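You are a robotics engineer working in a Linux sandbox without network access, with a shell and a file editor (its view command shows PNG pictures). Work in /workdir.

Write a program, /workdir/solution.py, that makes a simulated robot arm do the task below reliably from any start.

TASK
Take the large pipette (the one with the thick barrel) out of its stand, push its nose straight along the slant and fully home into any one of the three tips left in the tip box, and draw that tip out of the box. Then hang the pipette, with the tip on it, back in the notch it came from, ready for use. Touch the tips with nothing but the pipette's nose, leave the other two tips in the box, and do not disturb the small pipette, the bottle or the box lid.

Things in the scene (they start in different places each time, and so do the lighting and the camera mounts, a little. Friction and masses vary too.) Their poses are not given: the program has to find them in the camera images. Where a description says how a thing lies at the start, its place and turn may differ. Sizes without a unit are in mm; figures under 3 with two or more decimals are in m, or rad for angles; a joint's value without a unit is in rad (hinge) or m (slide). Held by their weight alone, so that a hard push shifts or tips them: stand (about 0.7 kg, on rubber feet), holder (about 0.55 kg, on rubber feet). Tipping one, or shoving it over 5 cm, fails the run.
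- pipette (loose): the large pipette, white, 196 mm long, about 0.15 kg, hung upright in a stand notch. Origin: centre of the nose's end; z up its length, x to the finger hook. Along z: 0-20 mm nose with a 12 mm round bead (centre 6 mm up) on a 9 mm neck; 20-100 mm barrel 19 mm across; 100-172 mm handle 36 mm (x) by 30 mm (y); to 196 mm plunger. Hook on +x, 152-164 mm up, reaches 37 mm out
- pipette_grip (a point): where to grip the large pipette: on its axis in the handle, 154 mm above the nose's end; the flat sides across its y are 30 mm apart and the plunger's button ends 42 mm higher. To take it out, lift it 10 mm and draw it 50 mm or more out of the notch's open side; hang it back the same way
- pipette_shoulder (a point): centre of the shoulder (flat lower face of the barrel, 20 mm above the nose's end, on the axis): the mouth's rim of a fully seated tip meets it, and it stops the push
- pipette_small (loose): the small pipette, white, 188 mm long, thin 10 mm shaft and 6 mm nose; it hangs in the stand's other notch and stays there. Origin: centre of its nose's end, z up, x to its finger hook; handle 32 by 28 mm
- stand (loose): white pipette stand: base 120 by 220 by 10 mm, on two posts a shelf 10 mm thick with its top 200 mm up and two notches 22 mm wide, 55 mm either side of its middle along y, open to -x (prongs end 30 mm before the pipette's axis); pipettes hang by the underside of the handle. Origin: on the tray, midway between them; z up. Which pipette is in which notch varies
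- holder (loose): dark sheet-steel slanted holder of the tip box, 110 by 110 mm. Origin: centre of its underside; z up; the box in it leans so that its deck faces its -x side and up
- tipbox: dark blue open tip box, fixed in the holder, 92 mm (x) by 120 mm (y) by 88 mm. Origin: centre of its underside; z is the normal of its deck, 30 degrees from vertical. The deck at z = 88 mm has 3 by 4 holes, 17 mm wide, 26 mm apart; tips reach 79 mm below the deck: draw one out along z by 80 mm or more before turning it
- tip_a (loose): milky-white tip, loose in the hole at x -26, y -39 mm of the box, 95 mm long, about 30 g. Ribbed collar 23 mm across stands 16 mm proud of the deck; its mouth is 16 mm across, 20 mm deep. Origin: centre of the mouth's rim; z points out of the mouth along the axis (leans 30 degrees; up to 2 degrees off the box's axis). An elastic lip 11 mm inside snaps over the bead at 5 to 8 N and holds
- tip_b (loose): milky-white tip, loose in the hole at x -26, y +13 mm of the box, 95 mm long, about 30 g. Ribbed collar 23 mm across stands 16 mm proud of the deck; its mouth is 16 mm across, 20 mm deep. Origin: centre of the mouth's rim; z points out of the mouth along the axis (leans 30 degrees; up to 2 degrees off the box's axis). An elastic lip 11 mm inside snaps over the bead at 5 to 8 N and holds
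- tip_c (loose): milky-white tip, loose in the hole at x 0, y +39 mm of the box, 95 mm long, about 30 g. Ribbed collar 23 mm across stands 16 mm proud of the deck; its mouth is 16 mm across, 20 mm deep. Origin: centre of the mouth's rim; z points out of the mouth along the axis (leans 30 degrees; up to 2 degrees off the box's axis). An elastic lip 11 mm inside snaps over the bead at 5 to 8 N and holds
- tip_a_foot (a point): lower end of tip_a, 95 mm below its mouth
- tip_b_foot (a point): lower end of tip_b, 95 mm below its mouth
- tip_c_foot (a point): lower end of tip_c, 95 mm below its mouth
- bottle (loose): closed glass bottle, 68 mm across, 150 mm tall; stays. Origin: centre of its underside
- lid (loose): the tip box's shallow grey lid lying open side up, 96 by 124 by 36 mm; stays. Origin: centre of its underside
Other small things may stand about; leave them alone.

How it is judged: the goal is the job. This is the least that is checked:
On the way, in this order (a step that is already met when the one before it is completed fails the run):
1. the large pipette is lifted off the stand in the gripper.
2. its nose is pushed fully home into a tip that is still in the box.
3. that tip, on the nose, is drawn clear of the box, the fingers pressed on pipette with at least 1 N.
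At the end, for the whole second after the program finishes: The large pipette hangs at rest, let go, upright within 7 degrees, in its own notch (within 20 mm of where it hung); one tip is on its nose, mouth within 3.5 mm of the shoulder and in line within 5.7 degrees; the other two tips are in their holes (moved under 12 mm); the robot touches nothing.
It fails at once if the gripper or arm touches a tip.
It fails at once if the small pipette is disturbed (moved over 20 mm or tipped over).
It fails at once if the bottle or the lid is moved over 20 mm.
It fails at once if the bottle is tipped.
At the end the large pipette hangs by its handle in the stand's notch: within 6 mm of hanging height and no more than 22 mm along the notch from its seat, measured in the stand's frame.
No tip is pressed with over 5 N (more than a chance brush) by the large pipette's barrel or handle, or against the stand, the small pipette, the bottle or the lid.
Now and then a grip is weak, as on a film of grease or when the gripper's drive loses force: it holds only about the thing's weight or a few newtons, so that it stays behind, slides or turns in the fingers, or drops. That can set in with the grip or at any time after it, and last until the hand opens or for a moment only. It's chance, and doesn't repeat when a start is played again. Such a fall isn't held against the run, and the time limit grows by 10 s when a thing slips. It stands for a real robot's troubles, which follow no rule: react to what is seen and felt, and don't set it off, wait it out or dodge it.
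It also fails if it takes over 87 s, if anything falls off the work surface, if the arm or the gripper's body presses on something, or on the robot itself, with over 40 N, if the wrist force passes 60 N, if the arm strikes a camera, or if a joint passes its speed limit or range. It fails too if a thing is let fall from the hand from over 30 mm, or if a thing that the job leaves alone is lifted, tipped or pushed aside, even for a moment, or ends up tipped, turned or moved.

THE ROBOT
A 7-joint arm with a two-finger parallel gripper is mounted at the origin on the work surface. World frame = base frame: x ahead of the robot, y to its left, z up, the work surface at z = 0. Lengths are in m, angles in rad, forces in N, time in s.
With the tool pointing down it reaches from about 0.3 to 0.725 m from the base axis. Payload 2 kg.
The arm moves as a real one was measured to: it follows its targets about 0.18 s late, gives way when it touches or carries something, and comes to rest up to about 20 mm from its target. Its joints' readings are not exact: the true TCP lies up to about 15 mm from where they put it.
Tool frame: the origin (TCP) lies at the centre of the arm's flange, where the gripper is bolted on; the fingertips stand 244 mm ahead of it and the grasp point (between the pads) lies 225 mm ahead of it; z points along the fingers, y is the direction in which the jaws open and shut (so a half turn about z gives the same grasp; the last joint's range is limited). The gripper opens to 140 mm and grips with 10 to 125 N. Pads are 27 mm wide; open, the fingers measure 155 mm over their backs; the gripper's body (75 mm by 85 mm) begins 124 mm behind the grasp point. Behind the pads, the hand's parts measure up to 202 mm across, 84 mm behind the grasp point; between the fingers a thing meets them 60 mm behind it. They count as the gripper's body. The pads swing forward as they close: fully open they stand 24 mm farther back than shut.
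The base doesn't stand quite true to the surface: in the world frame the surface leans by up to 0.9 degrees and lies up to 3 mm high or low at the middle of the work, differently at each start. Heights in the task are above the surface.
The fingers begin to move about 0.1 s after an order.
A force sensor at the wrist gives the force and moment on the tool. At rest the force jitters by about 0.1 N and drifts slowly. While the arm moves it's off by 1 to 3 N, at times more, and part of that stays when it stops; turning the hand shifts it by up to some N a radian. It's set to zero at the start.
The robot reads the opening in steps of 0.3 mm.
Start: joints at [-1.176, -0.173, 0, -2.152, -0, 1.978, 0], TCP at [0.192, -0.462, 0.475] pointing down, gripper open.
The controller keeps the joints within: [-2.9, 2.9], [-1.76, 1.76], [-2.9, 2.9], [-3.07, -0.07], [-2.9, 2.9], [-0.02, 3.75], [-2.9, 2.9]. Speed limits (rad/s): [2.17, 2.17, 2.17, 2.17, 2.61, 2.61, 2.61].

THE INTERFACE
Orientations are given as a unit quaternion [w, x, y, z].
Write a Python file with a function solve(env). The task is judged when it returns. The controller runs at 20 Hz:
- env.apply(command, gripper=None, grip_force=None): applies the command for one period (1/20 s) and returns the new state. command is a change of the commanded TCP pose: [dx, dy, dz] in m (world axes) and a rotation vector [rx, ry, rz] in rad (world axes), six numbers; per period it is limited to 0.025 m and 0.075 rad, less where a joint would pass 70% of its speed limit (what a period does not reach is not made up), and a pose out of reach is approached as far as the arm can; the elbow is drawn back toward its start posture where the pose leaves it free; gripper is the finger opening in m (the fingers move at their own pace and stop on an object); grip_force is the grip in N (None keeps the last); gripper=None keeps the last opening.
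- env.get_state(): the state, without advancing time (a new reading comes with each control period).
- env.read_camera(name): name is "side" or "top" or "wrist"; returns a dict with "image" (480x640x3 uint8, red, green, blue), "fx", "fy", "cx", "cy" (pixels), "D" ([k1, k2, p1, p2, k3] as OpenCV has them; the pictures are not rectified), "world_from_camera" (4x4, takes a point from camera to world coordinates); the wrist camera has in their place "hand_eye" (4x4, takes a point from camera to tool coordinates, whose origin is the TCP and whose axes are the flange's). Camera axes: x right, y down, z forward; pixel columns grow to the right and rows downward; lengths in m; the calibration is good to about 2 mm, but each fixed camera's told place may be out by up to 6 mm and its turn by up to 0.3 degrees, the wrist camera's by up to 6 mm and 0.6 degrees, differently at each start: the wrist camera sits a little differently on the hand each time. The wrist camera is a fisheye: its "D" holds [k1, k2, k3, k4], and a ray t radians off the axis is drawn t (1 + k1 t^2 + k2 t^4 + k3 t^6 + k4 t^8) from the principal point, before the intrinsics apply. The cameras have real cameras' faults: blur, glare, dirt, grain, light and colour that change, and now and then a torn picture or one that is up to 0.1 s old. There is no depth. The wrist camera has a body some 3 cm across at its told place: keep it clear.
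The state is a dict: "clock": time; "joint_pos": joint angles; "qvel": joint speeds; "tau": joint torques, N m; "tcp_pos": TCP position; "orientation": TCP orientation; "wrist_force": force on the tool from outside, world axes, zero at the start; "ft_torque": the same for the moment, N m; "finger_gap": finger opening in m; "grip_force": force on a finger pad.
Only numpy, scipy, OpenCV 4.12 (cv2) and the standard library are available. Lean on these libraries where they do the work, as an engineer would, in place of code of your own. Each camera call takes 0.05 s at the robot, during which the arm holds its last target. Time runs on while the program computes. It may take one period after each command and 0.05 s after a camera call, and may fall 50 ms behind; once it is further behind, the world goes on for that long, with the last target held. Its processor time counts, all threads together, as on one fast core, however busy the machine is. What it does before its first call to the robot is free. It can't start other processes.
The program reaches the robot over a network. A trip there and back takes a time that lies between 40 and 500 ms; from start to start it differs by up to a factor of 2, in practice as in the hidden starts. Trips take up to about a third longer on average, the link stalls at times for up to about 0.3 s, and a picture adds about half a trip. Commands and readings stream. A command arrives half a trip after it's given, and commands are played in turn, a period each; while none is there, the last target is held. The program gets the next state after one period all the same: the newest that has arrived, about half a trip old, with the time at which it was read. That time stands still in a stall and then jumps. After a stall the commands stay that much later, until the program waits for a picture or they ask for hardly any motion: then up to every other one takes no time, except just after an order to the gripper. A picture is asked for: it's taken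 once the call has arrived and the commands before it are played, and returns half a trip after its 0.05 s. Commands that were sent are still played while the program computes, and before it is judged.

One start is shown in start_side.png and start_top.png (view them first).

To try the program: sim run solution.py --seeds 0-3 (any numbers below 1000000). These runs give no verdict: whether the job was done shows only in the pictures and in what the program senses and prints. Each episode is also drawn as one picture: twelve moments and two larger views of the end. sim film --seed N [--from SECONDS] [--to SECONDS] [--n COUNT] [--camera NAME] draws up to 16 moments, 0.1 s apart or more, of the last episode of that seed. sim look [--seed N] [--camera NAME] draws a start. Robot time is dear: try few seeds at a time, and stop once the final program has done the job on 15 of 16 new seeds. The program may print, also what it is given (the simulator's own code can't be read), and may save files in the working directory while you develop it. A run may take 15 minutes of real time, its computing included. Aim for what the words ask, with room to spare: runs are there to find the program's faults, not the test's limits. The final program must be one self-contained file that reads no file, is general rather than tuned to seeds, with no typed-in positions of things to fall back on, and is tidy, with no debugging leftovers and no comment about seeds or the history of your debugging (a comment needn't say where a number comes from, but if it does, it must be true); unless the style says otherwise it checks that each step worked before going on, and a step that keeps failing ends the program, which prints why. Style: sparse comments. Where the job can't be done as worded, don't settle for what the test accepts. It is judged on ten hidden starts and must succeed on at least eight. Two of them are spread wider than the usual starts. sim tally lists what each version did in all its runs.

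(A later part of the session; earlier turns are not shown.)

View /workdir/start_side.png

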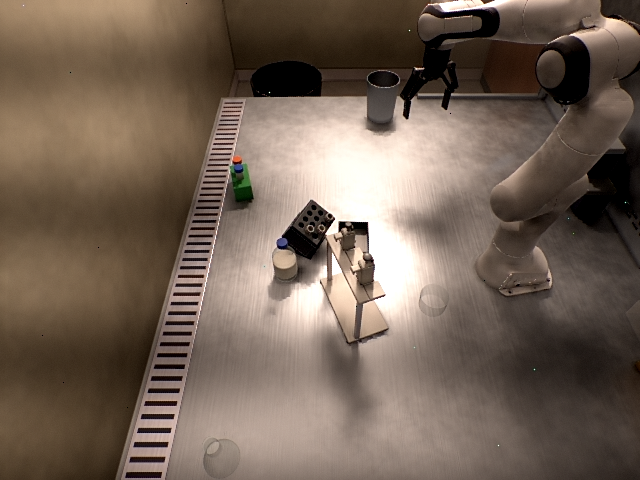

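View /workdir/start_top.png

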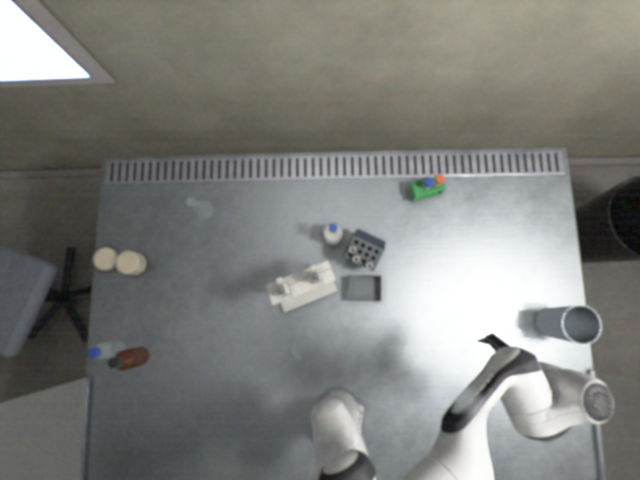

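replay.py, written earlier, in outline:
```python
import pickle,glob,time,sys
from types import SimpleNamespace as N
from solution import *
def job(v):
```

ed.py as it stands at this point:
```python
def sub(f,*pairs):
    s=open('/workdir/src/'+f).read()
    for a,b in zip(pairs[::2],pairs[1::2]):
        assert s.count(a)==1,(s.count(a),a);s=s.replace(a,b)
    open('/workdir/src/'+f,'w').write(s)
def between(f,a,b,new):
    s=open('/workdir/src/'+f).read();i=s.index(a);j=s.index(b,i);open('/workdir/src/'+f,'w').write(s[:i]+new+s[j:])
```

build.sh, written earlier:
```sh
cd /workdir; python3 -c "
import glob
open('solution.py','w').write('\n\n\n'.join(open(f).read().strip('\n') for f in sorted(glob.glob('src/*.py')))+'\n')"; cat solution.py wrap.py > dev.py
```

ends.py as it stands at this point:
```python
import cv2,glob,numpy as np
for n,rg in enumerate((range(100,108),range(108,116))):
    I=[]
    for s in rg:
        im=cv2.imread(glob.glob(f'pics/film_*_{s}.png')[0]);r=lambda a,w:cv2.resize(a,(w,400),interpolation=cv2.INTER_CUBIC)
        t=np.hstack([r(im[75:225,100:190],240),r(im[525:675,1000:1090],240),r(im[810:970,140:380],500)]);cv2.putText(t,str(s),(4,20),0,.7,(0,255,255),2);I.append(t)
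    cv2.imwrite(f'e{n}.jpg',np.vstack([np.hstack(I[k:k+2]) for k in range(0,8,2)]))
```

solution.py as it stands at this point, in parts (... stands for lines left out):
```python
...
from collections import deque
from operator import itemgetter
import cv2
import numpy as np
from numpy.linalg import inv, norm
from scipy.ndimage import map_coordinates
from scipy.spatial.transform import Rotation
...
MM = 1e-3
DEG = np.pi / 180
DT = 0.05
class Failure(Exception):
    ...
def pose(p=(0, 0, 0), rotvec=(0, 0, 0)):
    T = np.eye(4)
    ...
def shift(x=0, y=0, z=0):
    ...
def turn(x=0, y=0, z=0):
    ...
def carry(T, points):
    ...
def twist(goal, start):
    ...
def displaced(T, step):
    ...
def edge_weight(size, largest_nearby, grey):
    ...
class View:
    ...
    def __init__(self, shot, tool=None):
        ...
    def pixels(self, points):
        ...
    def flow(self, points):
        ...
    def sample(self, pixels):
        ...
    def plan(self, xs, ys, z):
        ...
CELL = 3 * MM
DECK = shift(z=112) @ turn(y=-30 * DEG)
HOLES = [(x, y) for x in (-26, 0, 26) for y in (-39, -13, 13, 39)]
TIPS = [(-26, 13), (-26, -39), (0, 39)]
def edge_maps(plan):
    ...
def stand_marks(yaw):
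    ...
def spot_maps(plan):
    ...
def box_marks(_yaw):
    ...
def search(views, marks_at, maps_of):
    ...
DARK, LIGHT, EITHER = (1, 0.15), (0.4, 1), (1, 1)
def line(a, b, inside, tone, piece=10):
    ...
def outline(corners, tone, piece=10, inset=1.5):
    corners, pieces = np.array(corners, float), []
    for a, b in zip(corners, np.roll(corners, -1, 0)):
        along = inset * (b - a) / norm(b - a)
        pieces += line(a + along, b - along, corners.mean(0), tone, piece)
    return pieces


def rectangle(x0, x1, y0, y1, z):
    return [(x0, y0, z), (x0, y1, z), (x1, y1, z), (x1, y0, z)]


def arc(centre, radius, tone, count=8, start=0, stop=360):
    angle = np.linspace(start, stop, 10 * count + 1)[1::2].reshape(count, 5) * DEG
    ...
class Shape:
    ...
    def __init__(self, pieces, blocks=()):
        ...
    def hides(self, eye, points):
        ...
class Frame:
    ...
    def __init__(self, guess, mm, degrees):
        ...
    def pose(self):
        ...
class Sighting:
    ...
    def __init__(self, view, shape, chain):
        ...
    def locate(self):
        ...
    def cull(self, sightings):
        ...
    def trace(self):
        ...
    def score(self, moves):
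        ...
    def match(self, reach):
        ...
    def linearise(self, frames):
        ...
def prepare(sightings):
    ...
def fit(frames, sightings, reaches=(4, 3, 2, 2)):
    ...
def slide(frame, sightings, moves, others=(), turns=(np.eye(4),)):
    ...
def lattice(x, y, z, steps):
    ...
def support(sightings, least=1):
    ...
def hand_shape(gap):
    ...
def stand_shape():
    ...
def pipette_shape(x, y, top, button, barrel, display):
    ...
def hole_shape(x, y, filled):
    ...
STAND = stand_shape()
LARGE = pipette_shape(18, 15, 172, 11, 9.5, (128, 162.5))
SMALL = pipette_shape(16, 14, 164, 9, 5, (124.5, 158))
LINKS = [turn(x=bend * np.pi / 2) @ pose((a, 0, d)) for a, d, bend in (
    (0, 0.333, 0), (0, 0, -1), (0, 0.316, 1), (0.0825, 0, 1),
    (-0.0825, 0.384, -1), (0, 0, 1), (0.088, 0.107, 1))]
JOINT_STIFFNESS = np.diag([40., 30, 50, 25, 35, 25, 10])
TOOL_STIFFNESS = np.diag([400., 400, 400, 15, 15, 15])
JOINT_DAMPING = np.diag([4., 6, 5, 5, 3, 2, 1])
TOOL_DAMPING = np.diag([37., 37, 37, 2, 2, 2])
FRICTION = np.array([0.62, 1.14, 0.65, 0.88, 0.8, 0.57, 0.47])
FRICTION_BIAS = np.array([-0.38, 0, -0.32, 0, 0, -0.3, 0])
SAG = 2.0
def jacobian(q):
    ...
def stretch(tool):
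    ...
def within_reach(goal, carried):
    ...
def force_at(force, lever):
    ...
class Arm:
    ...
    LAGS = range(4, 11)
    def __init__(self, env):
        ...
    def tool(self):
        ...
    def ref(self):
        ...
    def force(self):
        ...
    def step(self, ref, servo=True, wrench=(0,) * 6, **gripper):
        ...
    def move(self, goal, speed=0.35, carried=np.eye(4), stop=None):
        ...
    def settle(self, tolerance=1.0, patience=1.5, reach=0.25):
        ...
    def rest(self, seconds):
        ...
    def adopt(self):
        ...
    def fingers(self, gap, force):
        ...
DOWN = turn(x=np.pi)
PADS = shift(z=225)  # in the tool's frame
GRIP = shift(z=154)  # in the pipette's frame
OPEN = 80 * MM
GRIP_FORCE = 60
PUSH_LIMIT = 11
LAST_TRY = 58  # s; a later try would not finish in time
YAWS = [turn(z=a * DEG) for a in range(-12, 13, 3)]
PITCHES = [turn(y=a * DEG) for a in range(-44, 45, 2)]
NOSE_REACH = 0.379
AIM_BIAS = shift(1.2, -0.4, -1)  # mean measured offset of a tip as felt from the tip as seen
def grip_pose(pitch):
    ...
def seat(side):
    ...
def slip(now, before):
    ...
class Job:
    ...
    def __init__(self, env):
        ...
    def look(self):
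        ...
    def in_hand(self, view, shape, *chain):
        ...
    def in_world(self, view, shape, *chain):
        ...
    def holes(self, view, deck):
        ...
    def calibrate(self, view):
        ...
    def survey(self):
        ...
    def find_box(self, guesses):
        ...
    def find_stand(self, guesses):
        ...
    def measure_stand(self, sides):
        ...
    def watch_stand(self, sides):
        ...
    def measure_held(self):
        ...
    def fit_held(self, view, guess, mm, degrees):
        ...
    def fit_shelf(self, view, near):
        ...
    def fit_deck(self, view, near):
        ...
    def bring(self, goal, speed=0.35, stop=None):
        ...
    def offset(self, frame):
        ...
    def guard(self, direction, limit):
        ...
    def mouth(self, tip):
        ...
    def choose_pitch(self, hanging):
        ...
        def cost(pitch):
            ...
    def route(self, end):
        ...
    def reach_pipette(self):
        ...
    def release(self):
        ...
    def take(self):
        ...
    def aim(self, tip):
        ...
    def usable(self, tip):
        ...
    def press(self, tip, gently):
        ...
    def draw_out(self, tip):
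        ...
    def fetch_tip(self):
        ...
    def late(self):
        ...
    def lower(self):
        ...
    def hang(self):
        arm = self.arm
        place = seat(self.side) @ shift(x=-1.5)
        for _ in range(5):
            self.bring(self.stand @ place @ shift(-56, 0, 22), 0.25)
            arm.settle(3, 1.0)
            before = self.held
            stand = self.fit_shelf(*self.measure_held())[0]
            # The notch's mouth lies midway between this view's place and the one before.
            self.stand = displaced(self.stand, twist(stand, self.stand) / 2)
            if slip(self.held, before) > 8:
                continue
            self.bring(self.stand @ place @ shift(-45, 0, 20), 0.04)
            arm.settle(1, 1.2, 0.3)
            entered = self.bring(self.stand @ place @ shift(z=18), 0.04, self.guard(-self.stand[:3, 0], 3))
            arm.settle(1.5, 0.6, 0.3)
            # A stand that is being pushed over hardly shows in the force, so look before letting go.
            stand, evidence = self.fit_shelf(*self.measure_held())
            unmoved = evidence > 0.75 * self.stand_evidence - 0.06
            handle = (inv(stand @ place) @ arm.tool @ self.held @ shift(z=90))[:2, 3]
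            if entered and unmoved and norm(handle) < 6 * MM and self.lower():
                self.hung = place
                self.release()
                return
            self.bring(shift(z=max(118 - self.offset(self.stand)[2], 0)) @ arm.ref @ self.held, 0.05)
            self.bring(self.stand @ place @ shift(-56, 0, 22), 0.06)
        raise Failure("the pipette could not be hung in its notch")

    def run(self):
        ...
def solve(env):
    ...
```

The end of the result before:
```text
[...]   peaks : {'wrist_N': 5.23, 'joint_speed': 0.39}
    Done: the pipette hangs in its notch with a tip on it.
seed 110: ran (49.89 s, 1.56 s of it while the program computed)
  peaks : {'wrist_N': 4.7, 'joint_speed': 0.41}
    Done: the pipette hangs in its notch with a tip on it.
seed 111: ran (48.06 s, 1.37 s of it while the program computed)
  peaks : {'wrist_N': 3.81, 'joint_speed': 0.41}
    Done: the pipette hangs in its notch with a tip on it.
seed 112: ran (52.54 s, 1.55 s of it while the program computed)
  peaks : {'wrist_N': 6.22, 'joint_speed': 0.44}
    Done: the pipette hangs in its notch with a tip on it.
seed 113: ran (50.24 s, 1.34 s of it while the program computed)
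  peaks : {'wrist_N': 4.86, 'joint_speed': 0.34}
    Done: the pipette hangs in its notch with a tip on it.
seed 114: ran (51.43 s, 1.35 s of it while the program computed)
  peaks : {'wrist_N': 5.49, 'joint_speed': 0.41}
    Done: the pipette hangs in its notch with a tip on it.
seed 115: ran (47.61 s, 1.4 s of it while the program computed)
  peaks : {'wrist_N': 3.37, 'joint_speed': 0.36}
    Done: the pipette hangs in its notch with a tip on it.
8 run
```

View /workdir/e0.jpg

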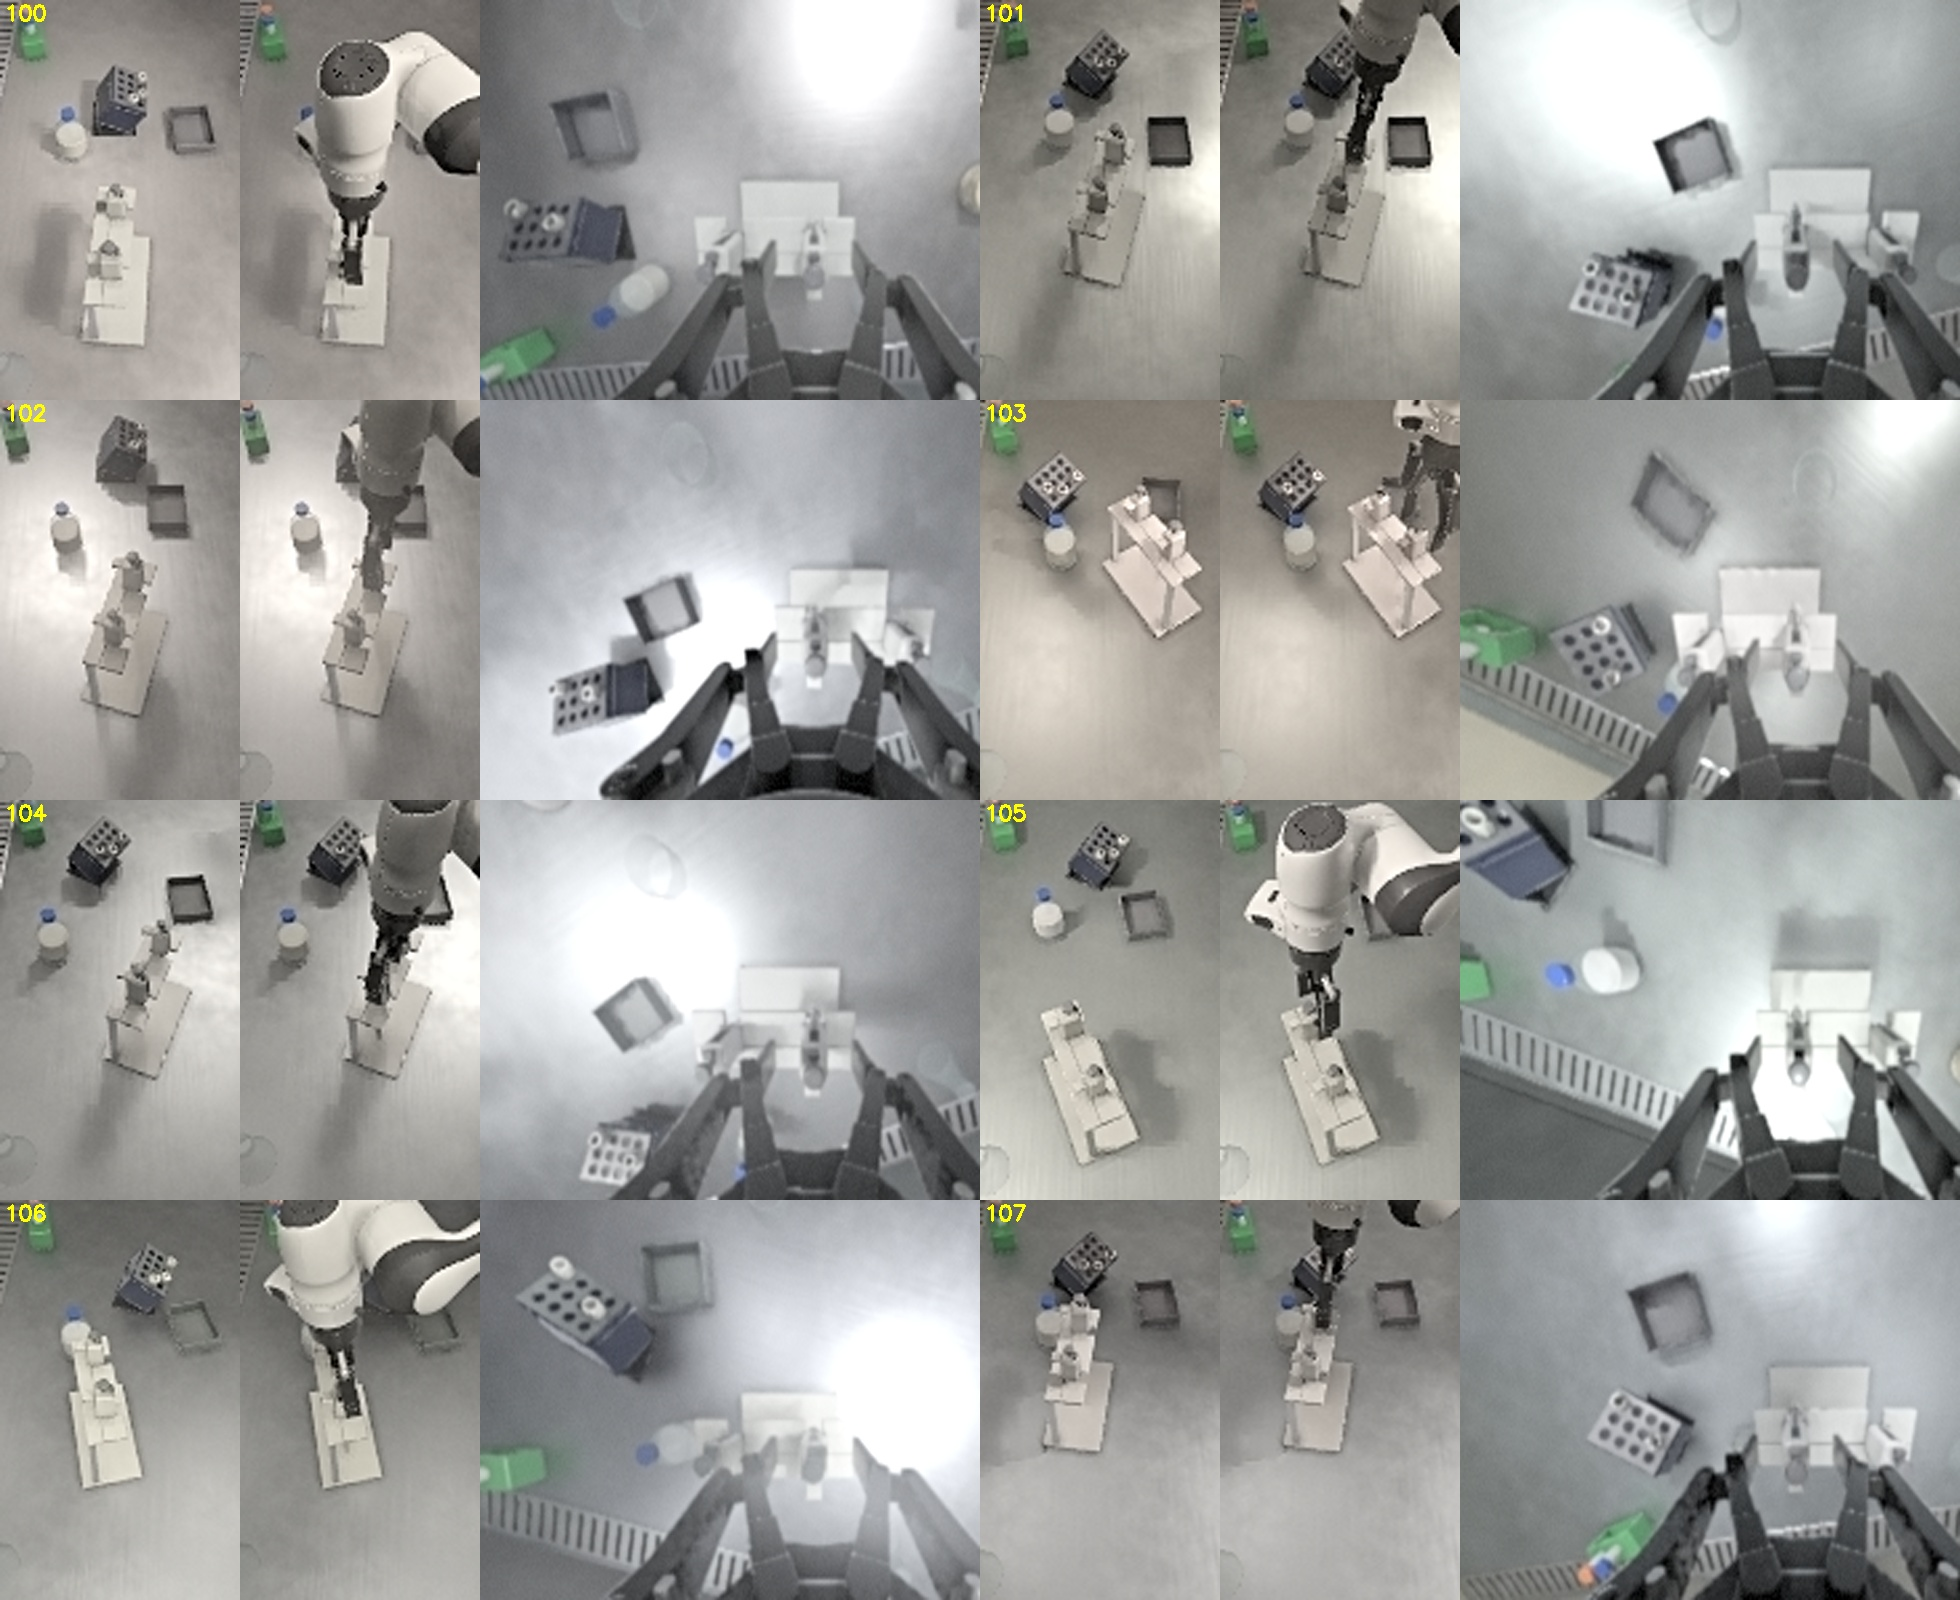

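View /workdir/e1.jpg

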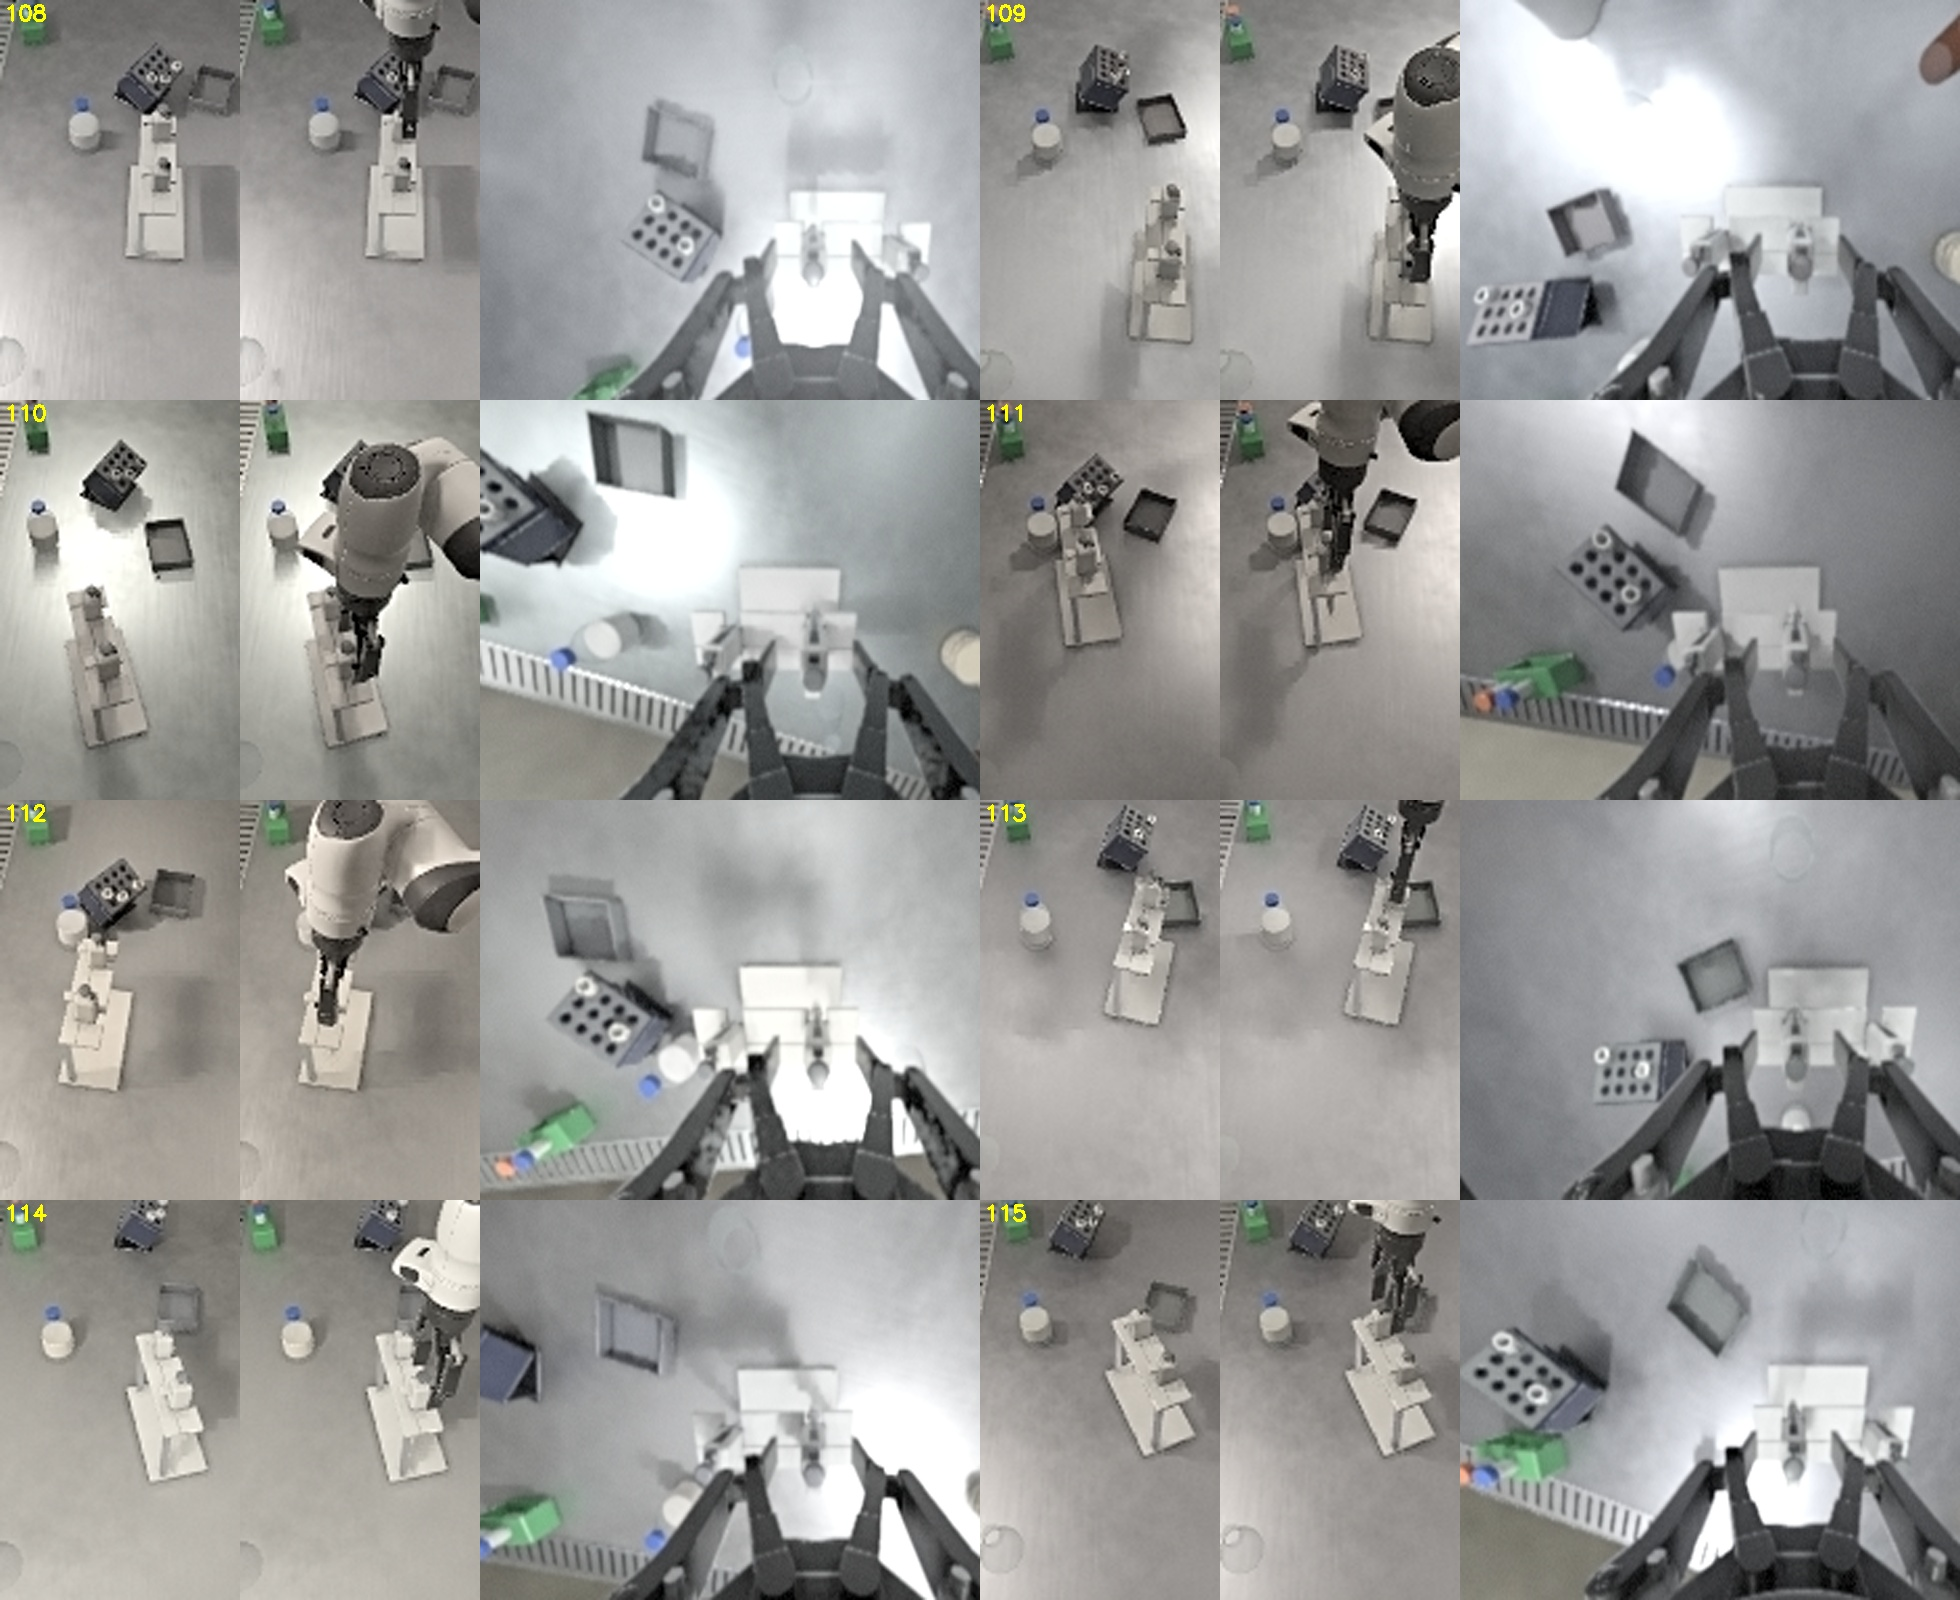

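```bash
cd /workdir; sim tally; grep -n -i 'seed\|DBG\|pickle\|open(\|print(' solution.py; grep -n '^import\|^from' solution.py; python3 - <<'E'
import re
s=open('/workdir/solution.py').read()
print('unused:',[n for n in set(re.findall(r'def (\w+)',s)+re.findall(r'^([A-Z_]+) =',s,re.M)) if len(re.findall(r'\b'+n+r'\b',s))<2])
E
```

```text
versions 1-9: 54 runs
version 10, devi.py: 1 runs, on seeds 2; peak wrist force 4 N, highest fall 2 mm, largest shift of a thing to be left alone 5 mm
version 11, devi.py: 1 runs, on seeds 3; peak wrist force 5 N, highest fall 2 mm, largest shift of a thing to be left alone 4 mm
version 12, devi.py: 1 runs, on seeds 4; peak wrist force 4 N, highest fall 334 mm, largest shift of a thing to be left alone 532 mm
version 13, devi.py: 1 runs, on seeds 5; peak wrist force 4 N, highest fall 202 mm, largest shift of a thing to be left alone 431 mm
version 14, devi.py: 1 runs, on seeds 4; peak wrist force 4 N, highest fall 2 mm, largest shift of a thing to be left alone 5 mm
version 15, devi.py: 1 runs, on seeds 5; peak wrist force 4 N, highest fall 2 mm, largest shift of a thing to be left alone 6 mm
version 16, devi.py: 1 runs, on seeds 4; peak wrist force 5 N, highest fall 2 mm, largest shift of a thing to be left alone 5 mm
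version 17, devi.py: 1 runs, on seeds 5; peak wrist force 4 N, highest fall 156 mm, largest shift of a thing to be left alone 595 mm
version 18, devi.py: 1 runs, on seeds 4; peak wrist force 4 N, highest fall 2 mm, largest shift of a thing to be left alone 5 mm
version 19, devi.py: 1 runs, on seeds 5; peak wrist force 4 N, highest fall 2 mm, largest shift of a thing to be left alone 6 mm
version 20, devi.py: 1 runs, on seeds 6; peak wrist force 5 N, highest fall 2 mm, largest shift of a thing to be left alone 4 mm
version 21, solution.py as it stands: 16 runs, on seeds 100-115; peak wrist force 6 N, highest fall 2 mm, largest shift of a thing to be left alone 6 mm
1015:        print("Done: the pipette hangs in its notch with a tip on it.")
1017:        print(f"Stopped: {reason}.")
2:from collections import deque
3:from operator import itemgetter
5:import cv2
6:import numpy as np
7:from numpy.linalg import inv, norm
8:from scipy.ndimage import map_coordinates
9:from scipy.spatial.transform import Rotation
unused: ['rectangle']
```

```bash
cd /workdir; printf 'def solve(env):\n    for _ in range(60): env.apply([0]*6)\n' > idle.py; sim run idle.py --seeds 5 | head -1; sim tally | tail -1; cat > t10.py <<'E'
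from replay import *
for a in ('i5','i4',20,22,25,26):
    V=pickle.load(open(f'd/s{a}.pkl','rb'))[1];W=[v for v in V if 'watch' in v['tag']];o=[]
    for v in (W[0],W[-1]):
        j=job(v);w=j.look();st=Frame(W[1]['pre']['stand'],3,.3);L=Frame(seat(j.side),(4,4,.1),(.1,.1,8));S=Frame(seat(-j.side),(4,4,.1),(.1,.1,8))
        fit([st,L,S],[j.in_world(w,STAND,st),j.in_world(w,LARGE,st,L),j.in_world(w,SMALL,st,S),w.hand],(4,3,2,2));o.append(np.array([(f.scaled*f.spread)[[0,1,5]]*(1e3,1e3,57.3) for f in(st,L,S)]))
    print(a,'end-start (x,y mm, yaw deg) stand/large/small',*(o[1]-o[0]))
E
python3 t10.py
```

```text
seed 5: ran (4.34 s)
version 22, idle.py: 1 runs, on seeds 5; peak wrist force 0 N, highest fall 0 mm, largest shift of a thing to be left alone 0 mm
i5 end-start (x,y mm, yaw deg) stand/large/small [-0.9  1.1  0.1] [-1.4  0.1  6.9] [ 0.4 -0.9 -2.3]
i4 end-start (x,y mm, yaw deg) stand/large/small [ 0.8 -0.3  0. ] [-3.1  0.4  5.4] [0.8 1.3 1.9]
20 end-start (x,y mm, yaw deg) stand/large/small [-0.4  0.5  0. ] [-1.2 -1.2 -8.6] [ 0.4 -0.6 -1. ]
22 end-start (x,y mm, yaw deg) stand/large/small [ 0.2 -0.6  0. ] [-0.2  0.8 -4.6] [0.5 0.9 2.7]
25 end-start (x,y mm, yaw deg) stand/large/small [ 0.2  0.4 -0. ] [-1.4  0.4 -5. ] [ 0.1 -0.5 -1. ]
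26 end-start (x,y mm, yaw deg) stand/large/small [ 0.9 -0.4  0.1] [-2.5  0.7  6.8] [-0.  -1.7 -2.3]
```

```bash
cd /workdir; (cat solution.py; printf '\n\ndef solve(env):\n    j=Job(env);j.survey();j.take();j.arm.rest(.5)\n') > part.py; sim run part.py --seeds 5 | head -1; sim tally | tail -1
```

```text
seed 5: ran (19.33 s, 1.07 s of it while the program computed)
version 23, part.py: 1 runs, on seeds 5; peak wrist force 3 N, highest fall 0 mm, largest shift of a thing to be left alone 60 mm
```

```bash
cd /workdir; python3 - <<'E'
from ed import *
between('c_fit.py','def rectangle','def arc','')
sub('f_job.py','''        place = seat(self.side) @ shift(x=-1.5)
''','''        # Turned as it was found, midway between the prongs and just short of the notch's end.
        yaw = np.arctan2(self.hung[1, 0], self.hung[0, 0])
        place = shift(self.hung[0, 3] / MM - 1.5, 55 * self.side, 100) @ turn(z=yaw)
''')
E
sh build.sh; sim run solution.py --seeds 200-203 | sed 's/(forces smoothed.*limit)//' | grep -v 'printed:\|drawn'; sim tally | tail -1
```

```text
seed 200: ran (52.88 s, 1.57 s of it while the program computed)
  peaks : {'wrist_N': 3.9, 'joint_speed': 0.4}
    Done: the pipette hangs in its notch with a tip on it.
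seed 201: ran (48.47 s, 1.64 s of it while the program computed)
  peaks : {'wrist_N': 3.93, 'joint_speed': 0.35}
    Done: the pipette hangs in its notch with a tip on it.
seed 202: ran (51.02 s, 1.53 s of it while the program computed)
  peaks : {'wrist_N': 5.18, 'joint_speed': 0.33}
    Done: the pipette hangs in its notch with a tip on it.
seed 203: ran (54.83 s, 1.63 s of it while the program computed)
  peaks : {'wrist_N': 4.72, 'joint_speed': 0.48}
    Done: the pipette hangs in its notch with a tip on it.
4 run
version 24, solution.py as it stands: 4 runs, on seeds 200-203; peak wrist force 5 N, highest fall 2 mm, largest shift of a thing to be left alone 2 mm
```

```bash
cd /workdir; for r in 204-209 210-215; do sim run solution.py --seeds $r | sed 's/(forces smoothed.*limit)//' | grep -v 'printed:\|drawn'; done; sim tally | tail -1; sed -i 's/range(100,108),range(108,116)/range(200,208),range(208,216)/' ends.py; python3 ends.py
```

View /workdir/e0.jpg

View /workdir/e1.jpg

```text
seed 204: ran (50.49 s, 1.32 s of it while the program computed)
  peaks : {'wrist_N': 4.12, 'joint_speed': 0.41}
    Done: the pipette hangs in its notch with a tip on it.
seed 205: ran (51.81 s, 1.4 s of it while the program computed)
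  peaks : {'wrist_N': 6.36, 'joint_speed': 0.35}
    Done: the pipette hangs in its notch with a tip on it.
seed 206: ran (48.92 s, 1.4 s of it while the program computed)
  peaks : {'wrist_N': 4.92, 'joint_speed': 0.37}
    Done: the pipette hangs in its notch with a tip on it.
seed 207: ran (48.87 s, 1.48 s of it while the program computed)
  peaks : {'wrist_N': 5.7, 'joint_speed': 0.35}
    Done: the pipette hangs in its notch with a tip on it.
seed 208: ran (49.09 s, 1.45 s of it while the program computed)
  peaks : {'wrist_N': 3.61, 'joint_speed': 0.41}
    Done: the pipette hangs in its notch with a tip on it.
seed 209: ran (51.2 s, 1.32 s of it while the program computed)
  peaks : {'wrist_N': 4.44, 'joint_speed': 0.32}
    Done: the pipette hangs in its notch with a tip on it.
6 run
seed 210: ran (49.68 s, 1.49 s of it while the program computed)
  peaks : {'wrist_N': 4.18, 'joint_speed': 0.41}
    Done: the pipette hangs in its notch with a tip on it.
seed 211: ran (48.58 s, 1.34 s of it while the program computed)
  peaks : {'wrist_N': 4.37, 'joint_speed': 0.46}
    Done: the pipette hangs in its notch with a tip on it.
seed 212: ran (48.43 s, 1.61 s of it while the program computed)
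  peaks : {'wrist_N': 3.49, 'joint_speed': 0.45}
    Done: the pipette hangs in its notch with a tip on it.
seed 213: ran (50.06 s, 1.36 s of it while the program computed)
  peaks : {'wrist_N': 3.66, 'joint_speed': 0.4}
    Done: the pipette hangs in its notch with a tip on it.
seed 214: ran (48.95 s, 1.19 s of it while the program computed)
  peaks : {'wrist_N': 4.08, 'joint_speed': 0.4}
    Done: the pipette hangs in its notch with a tip on it.
seed 215: ran (52.93 s, 1.48 s of it while the program computed)
  peaks : {'wrist_N': 4.46, 'joint_speed': 0.39}
    Done: the pipette hangs in its notch with a tip on it.
6 run
version 24, solution.py as it stands: 16 runs, on seeds 200-215; peak wrist force 6 N, highest fall 2 mm, largest shift of a thing to be left alone 3 mm
```

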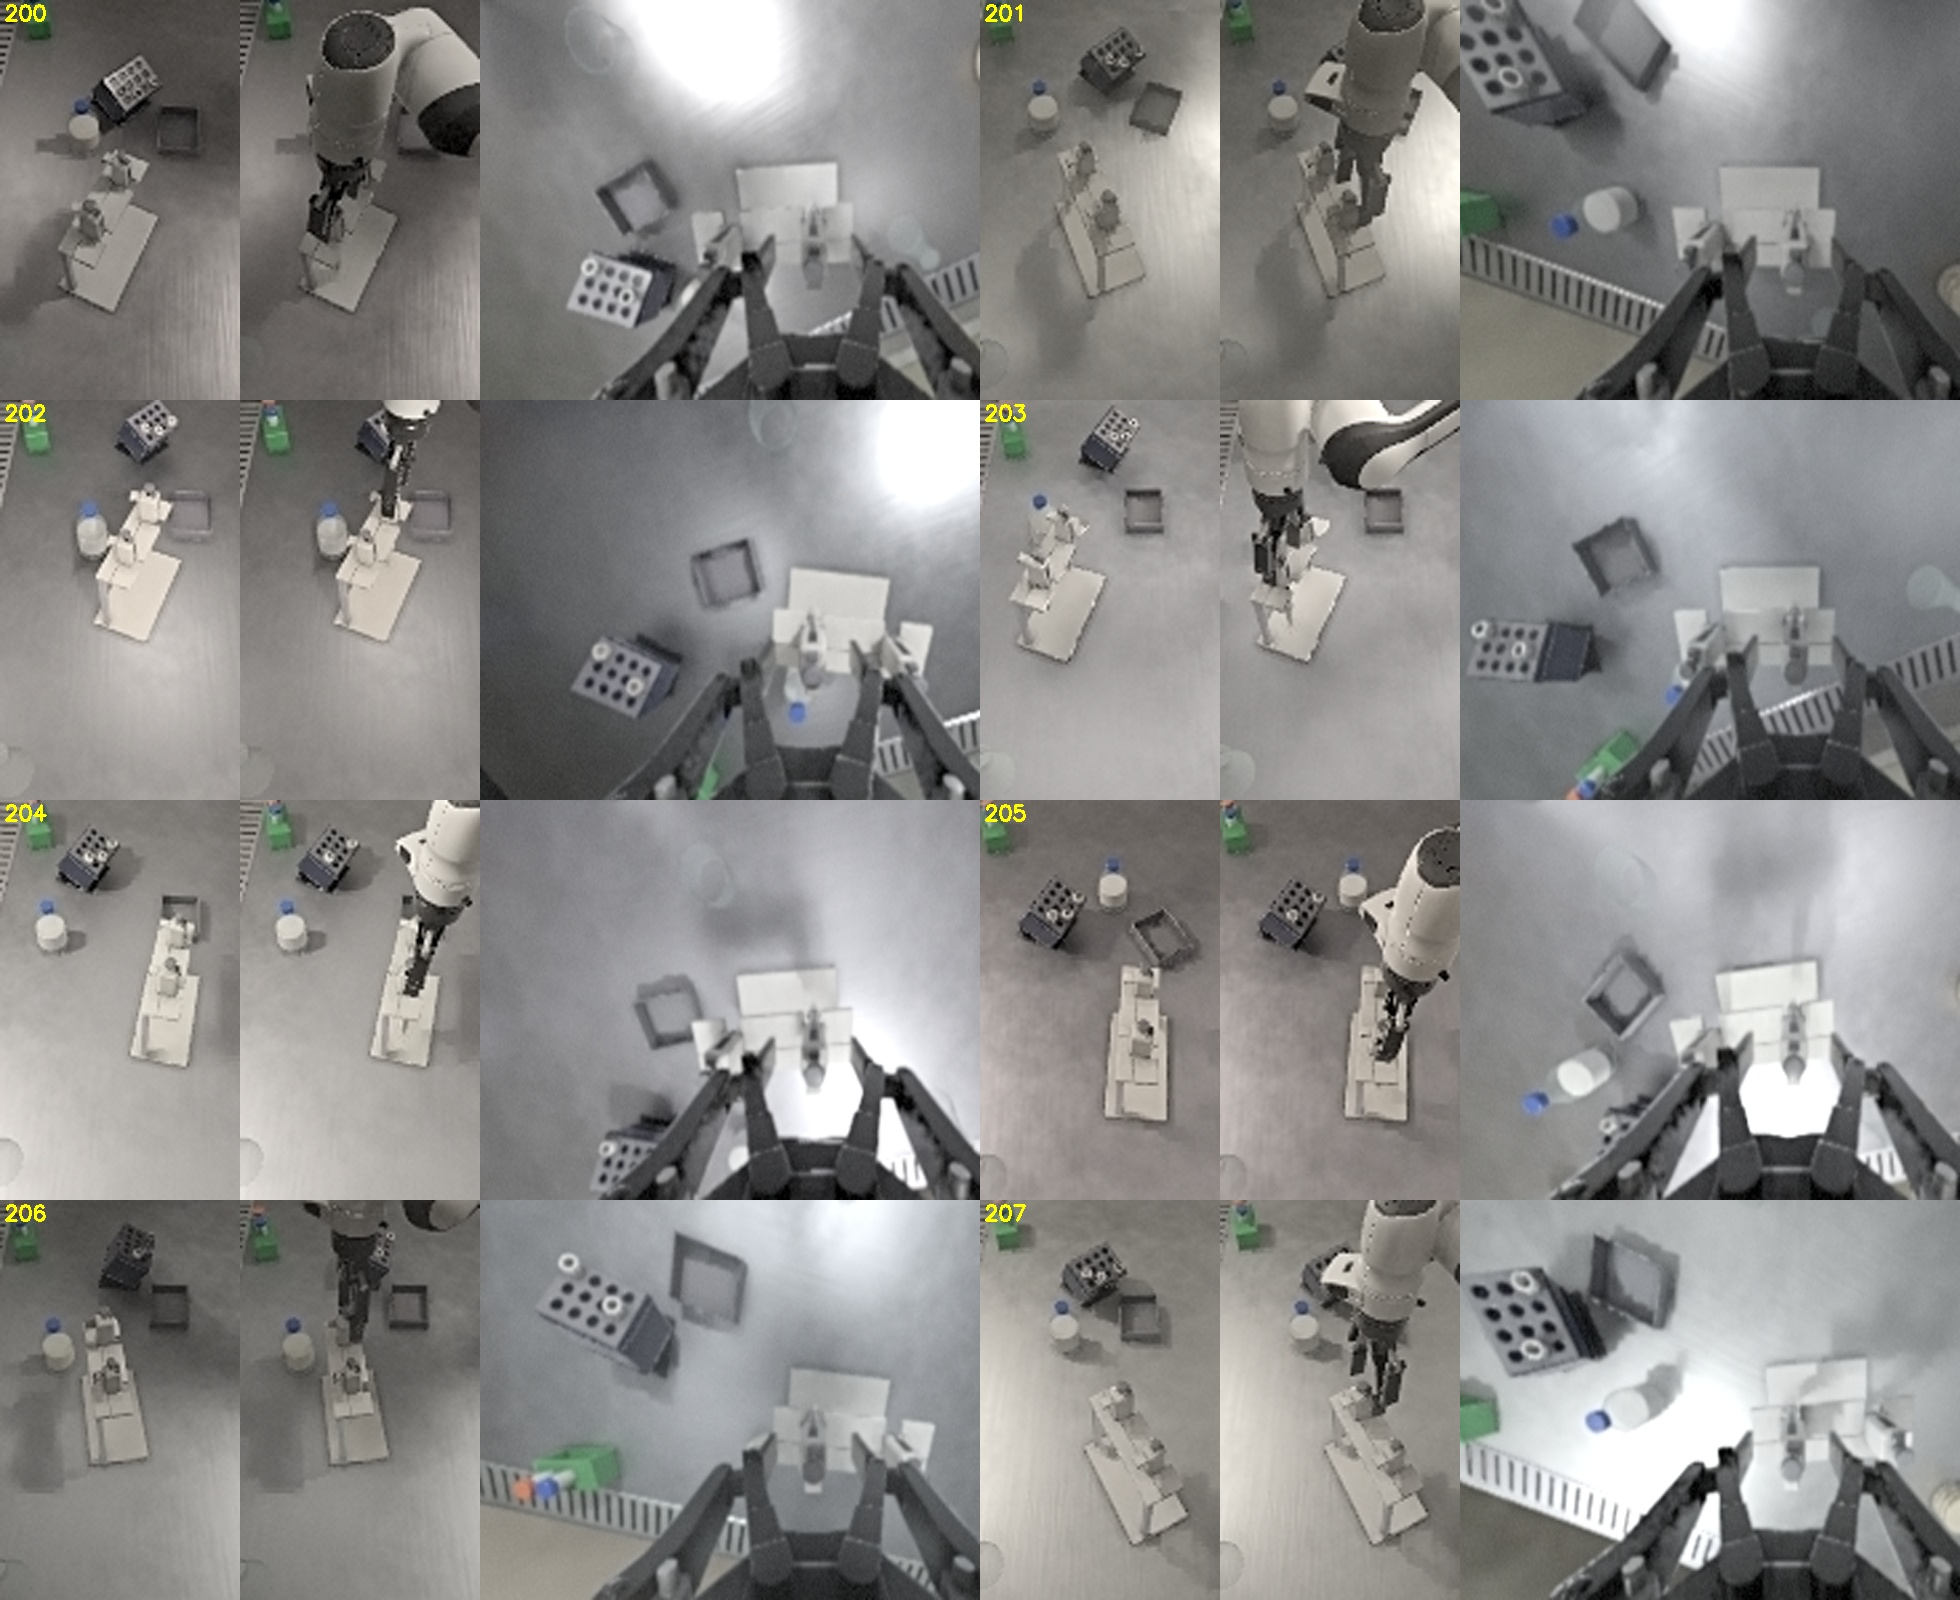

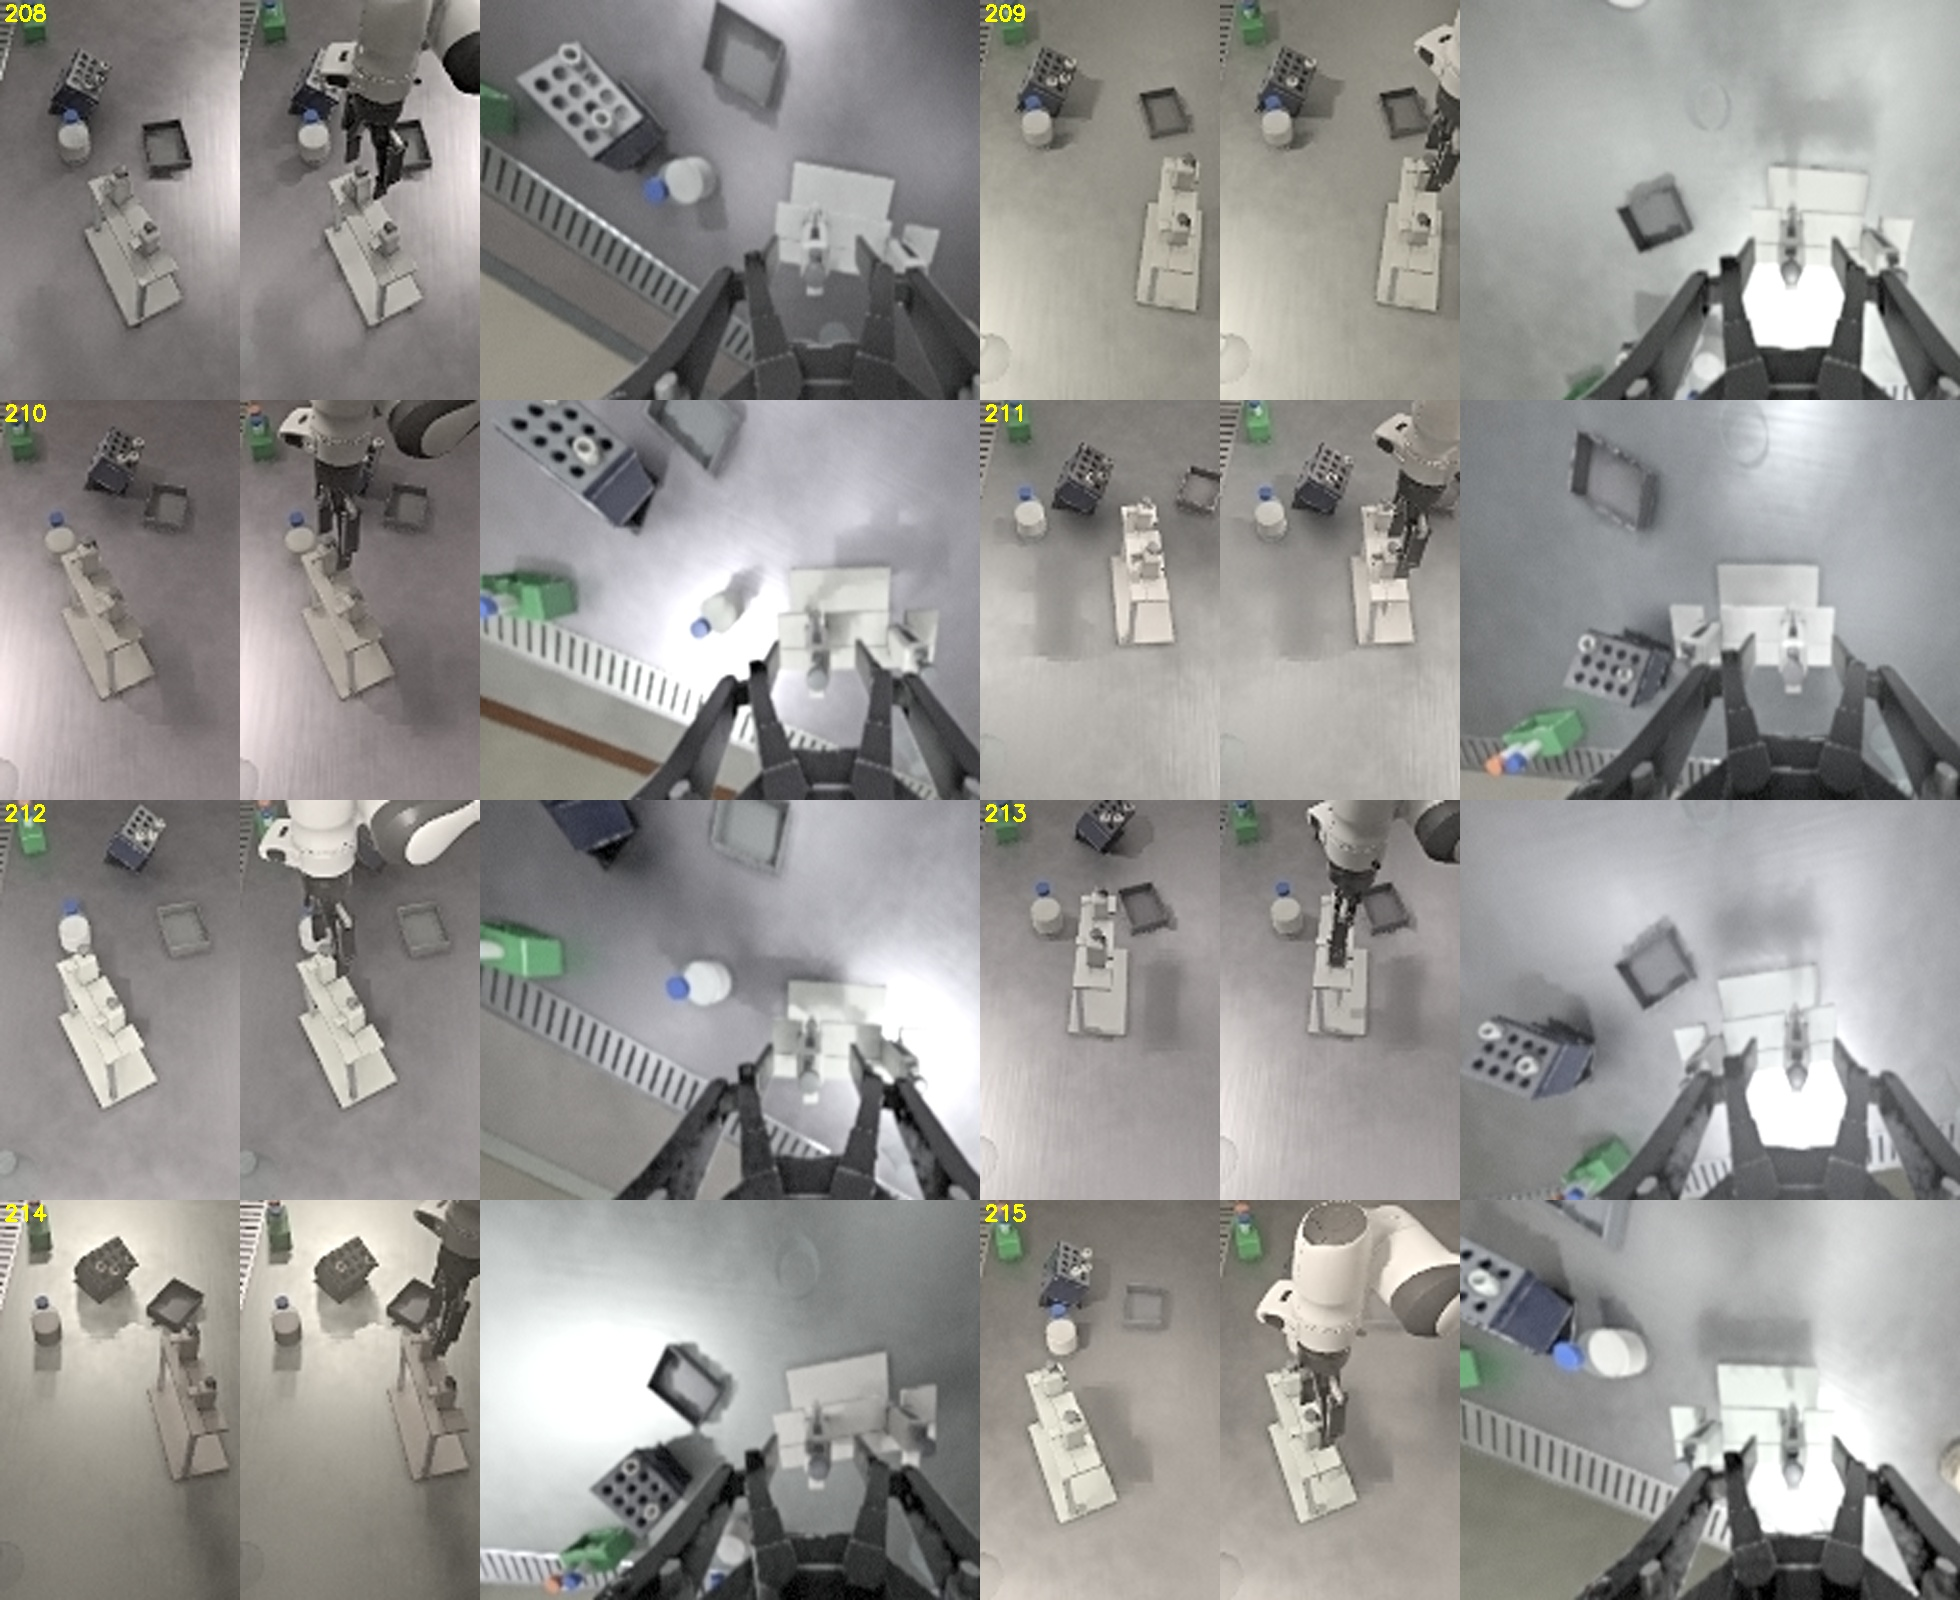

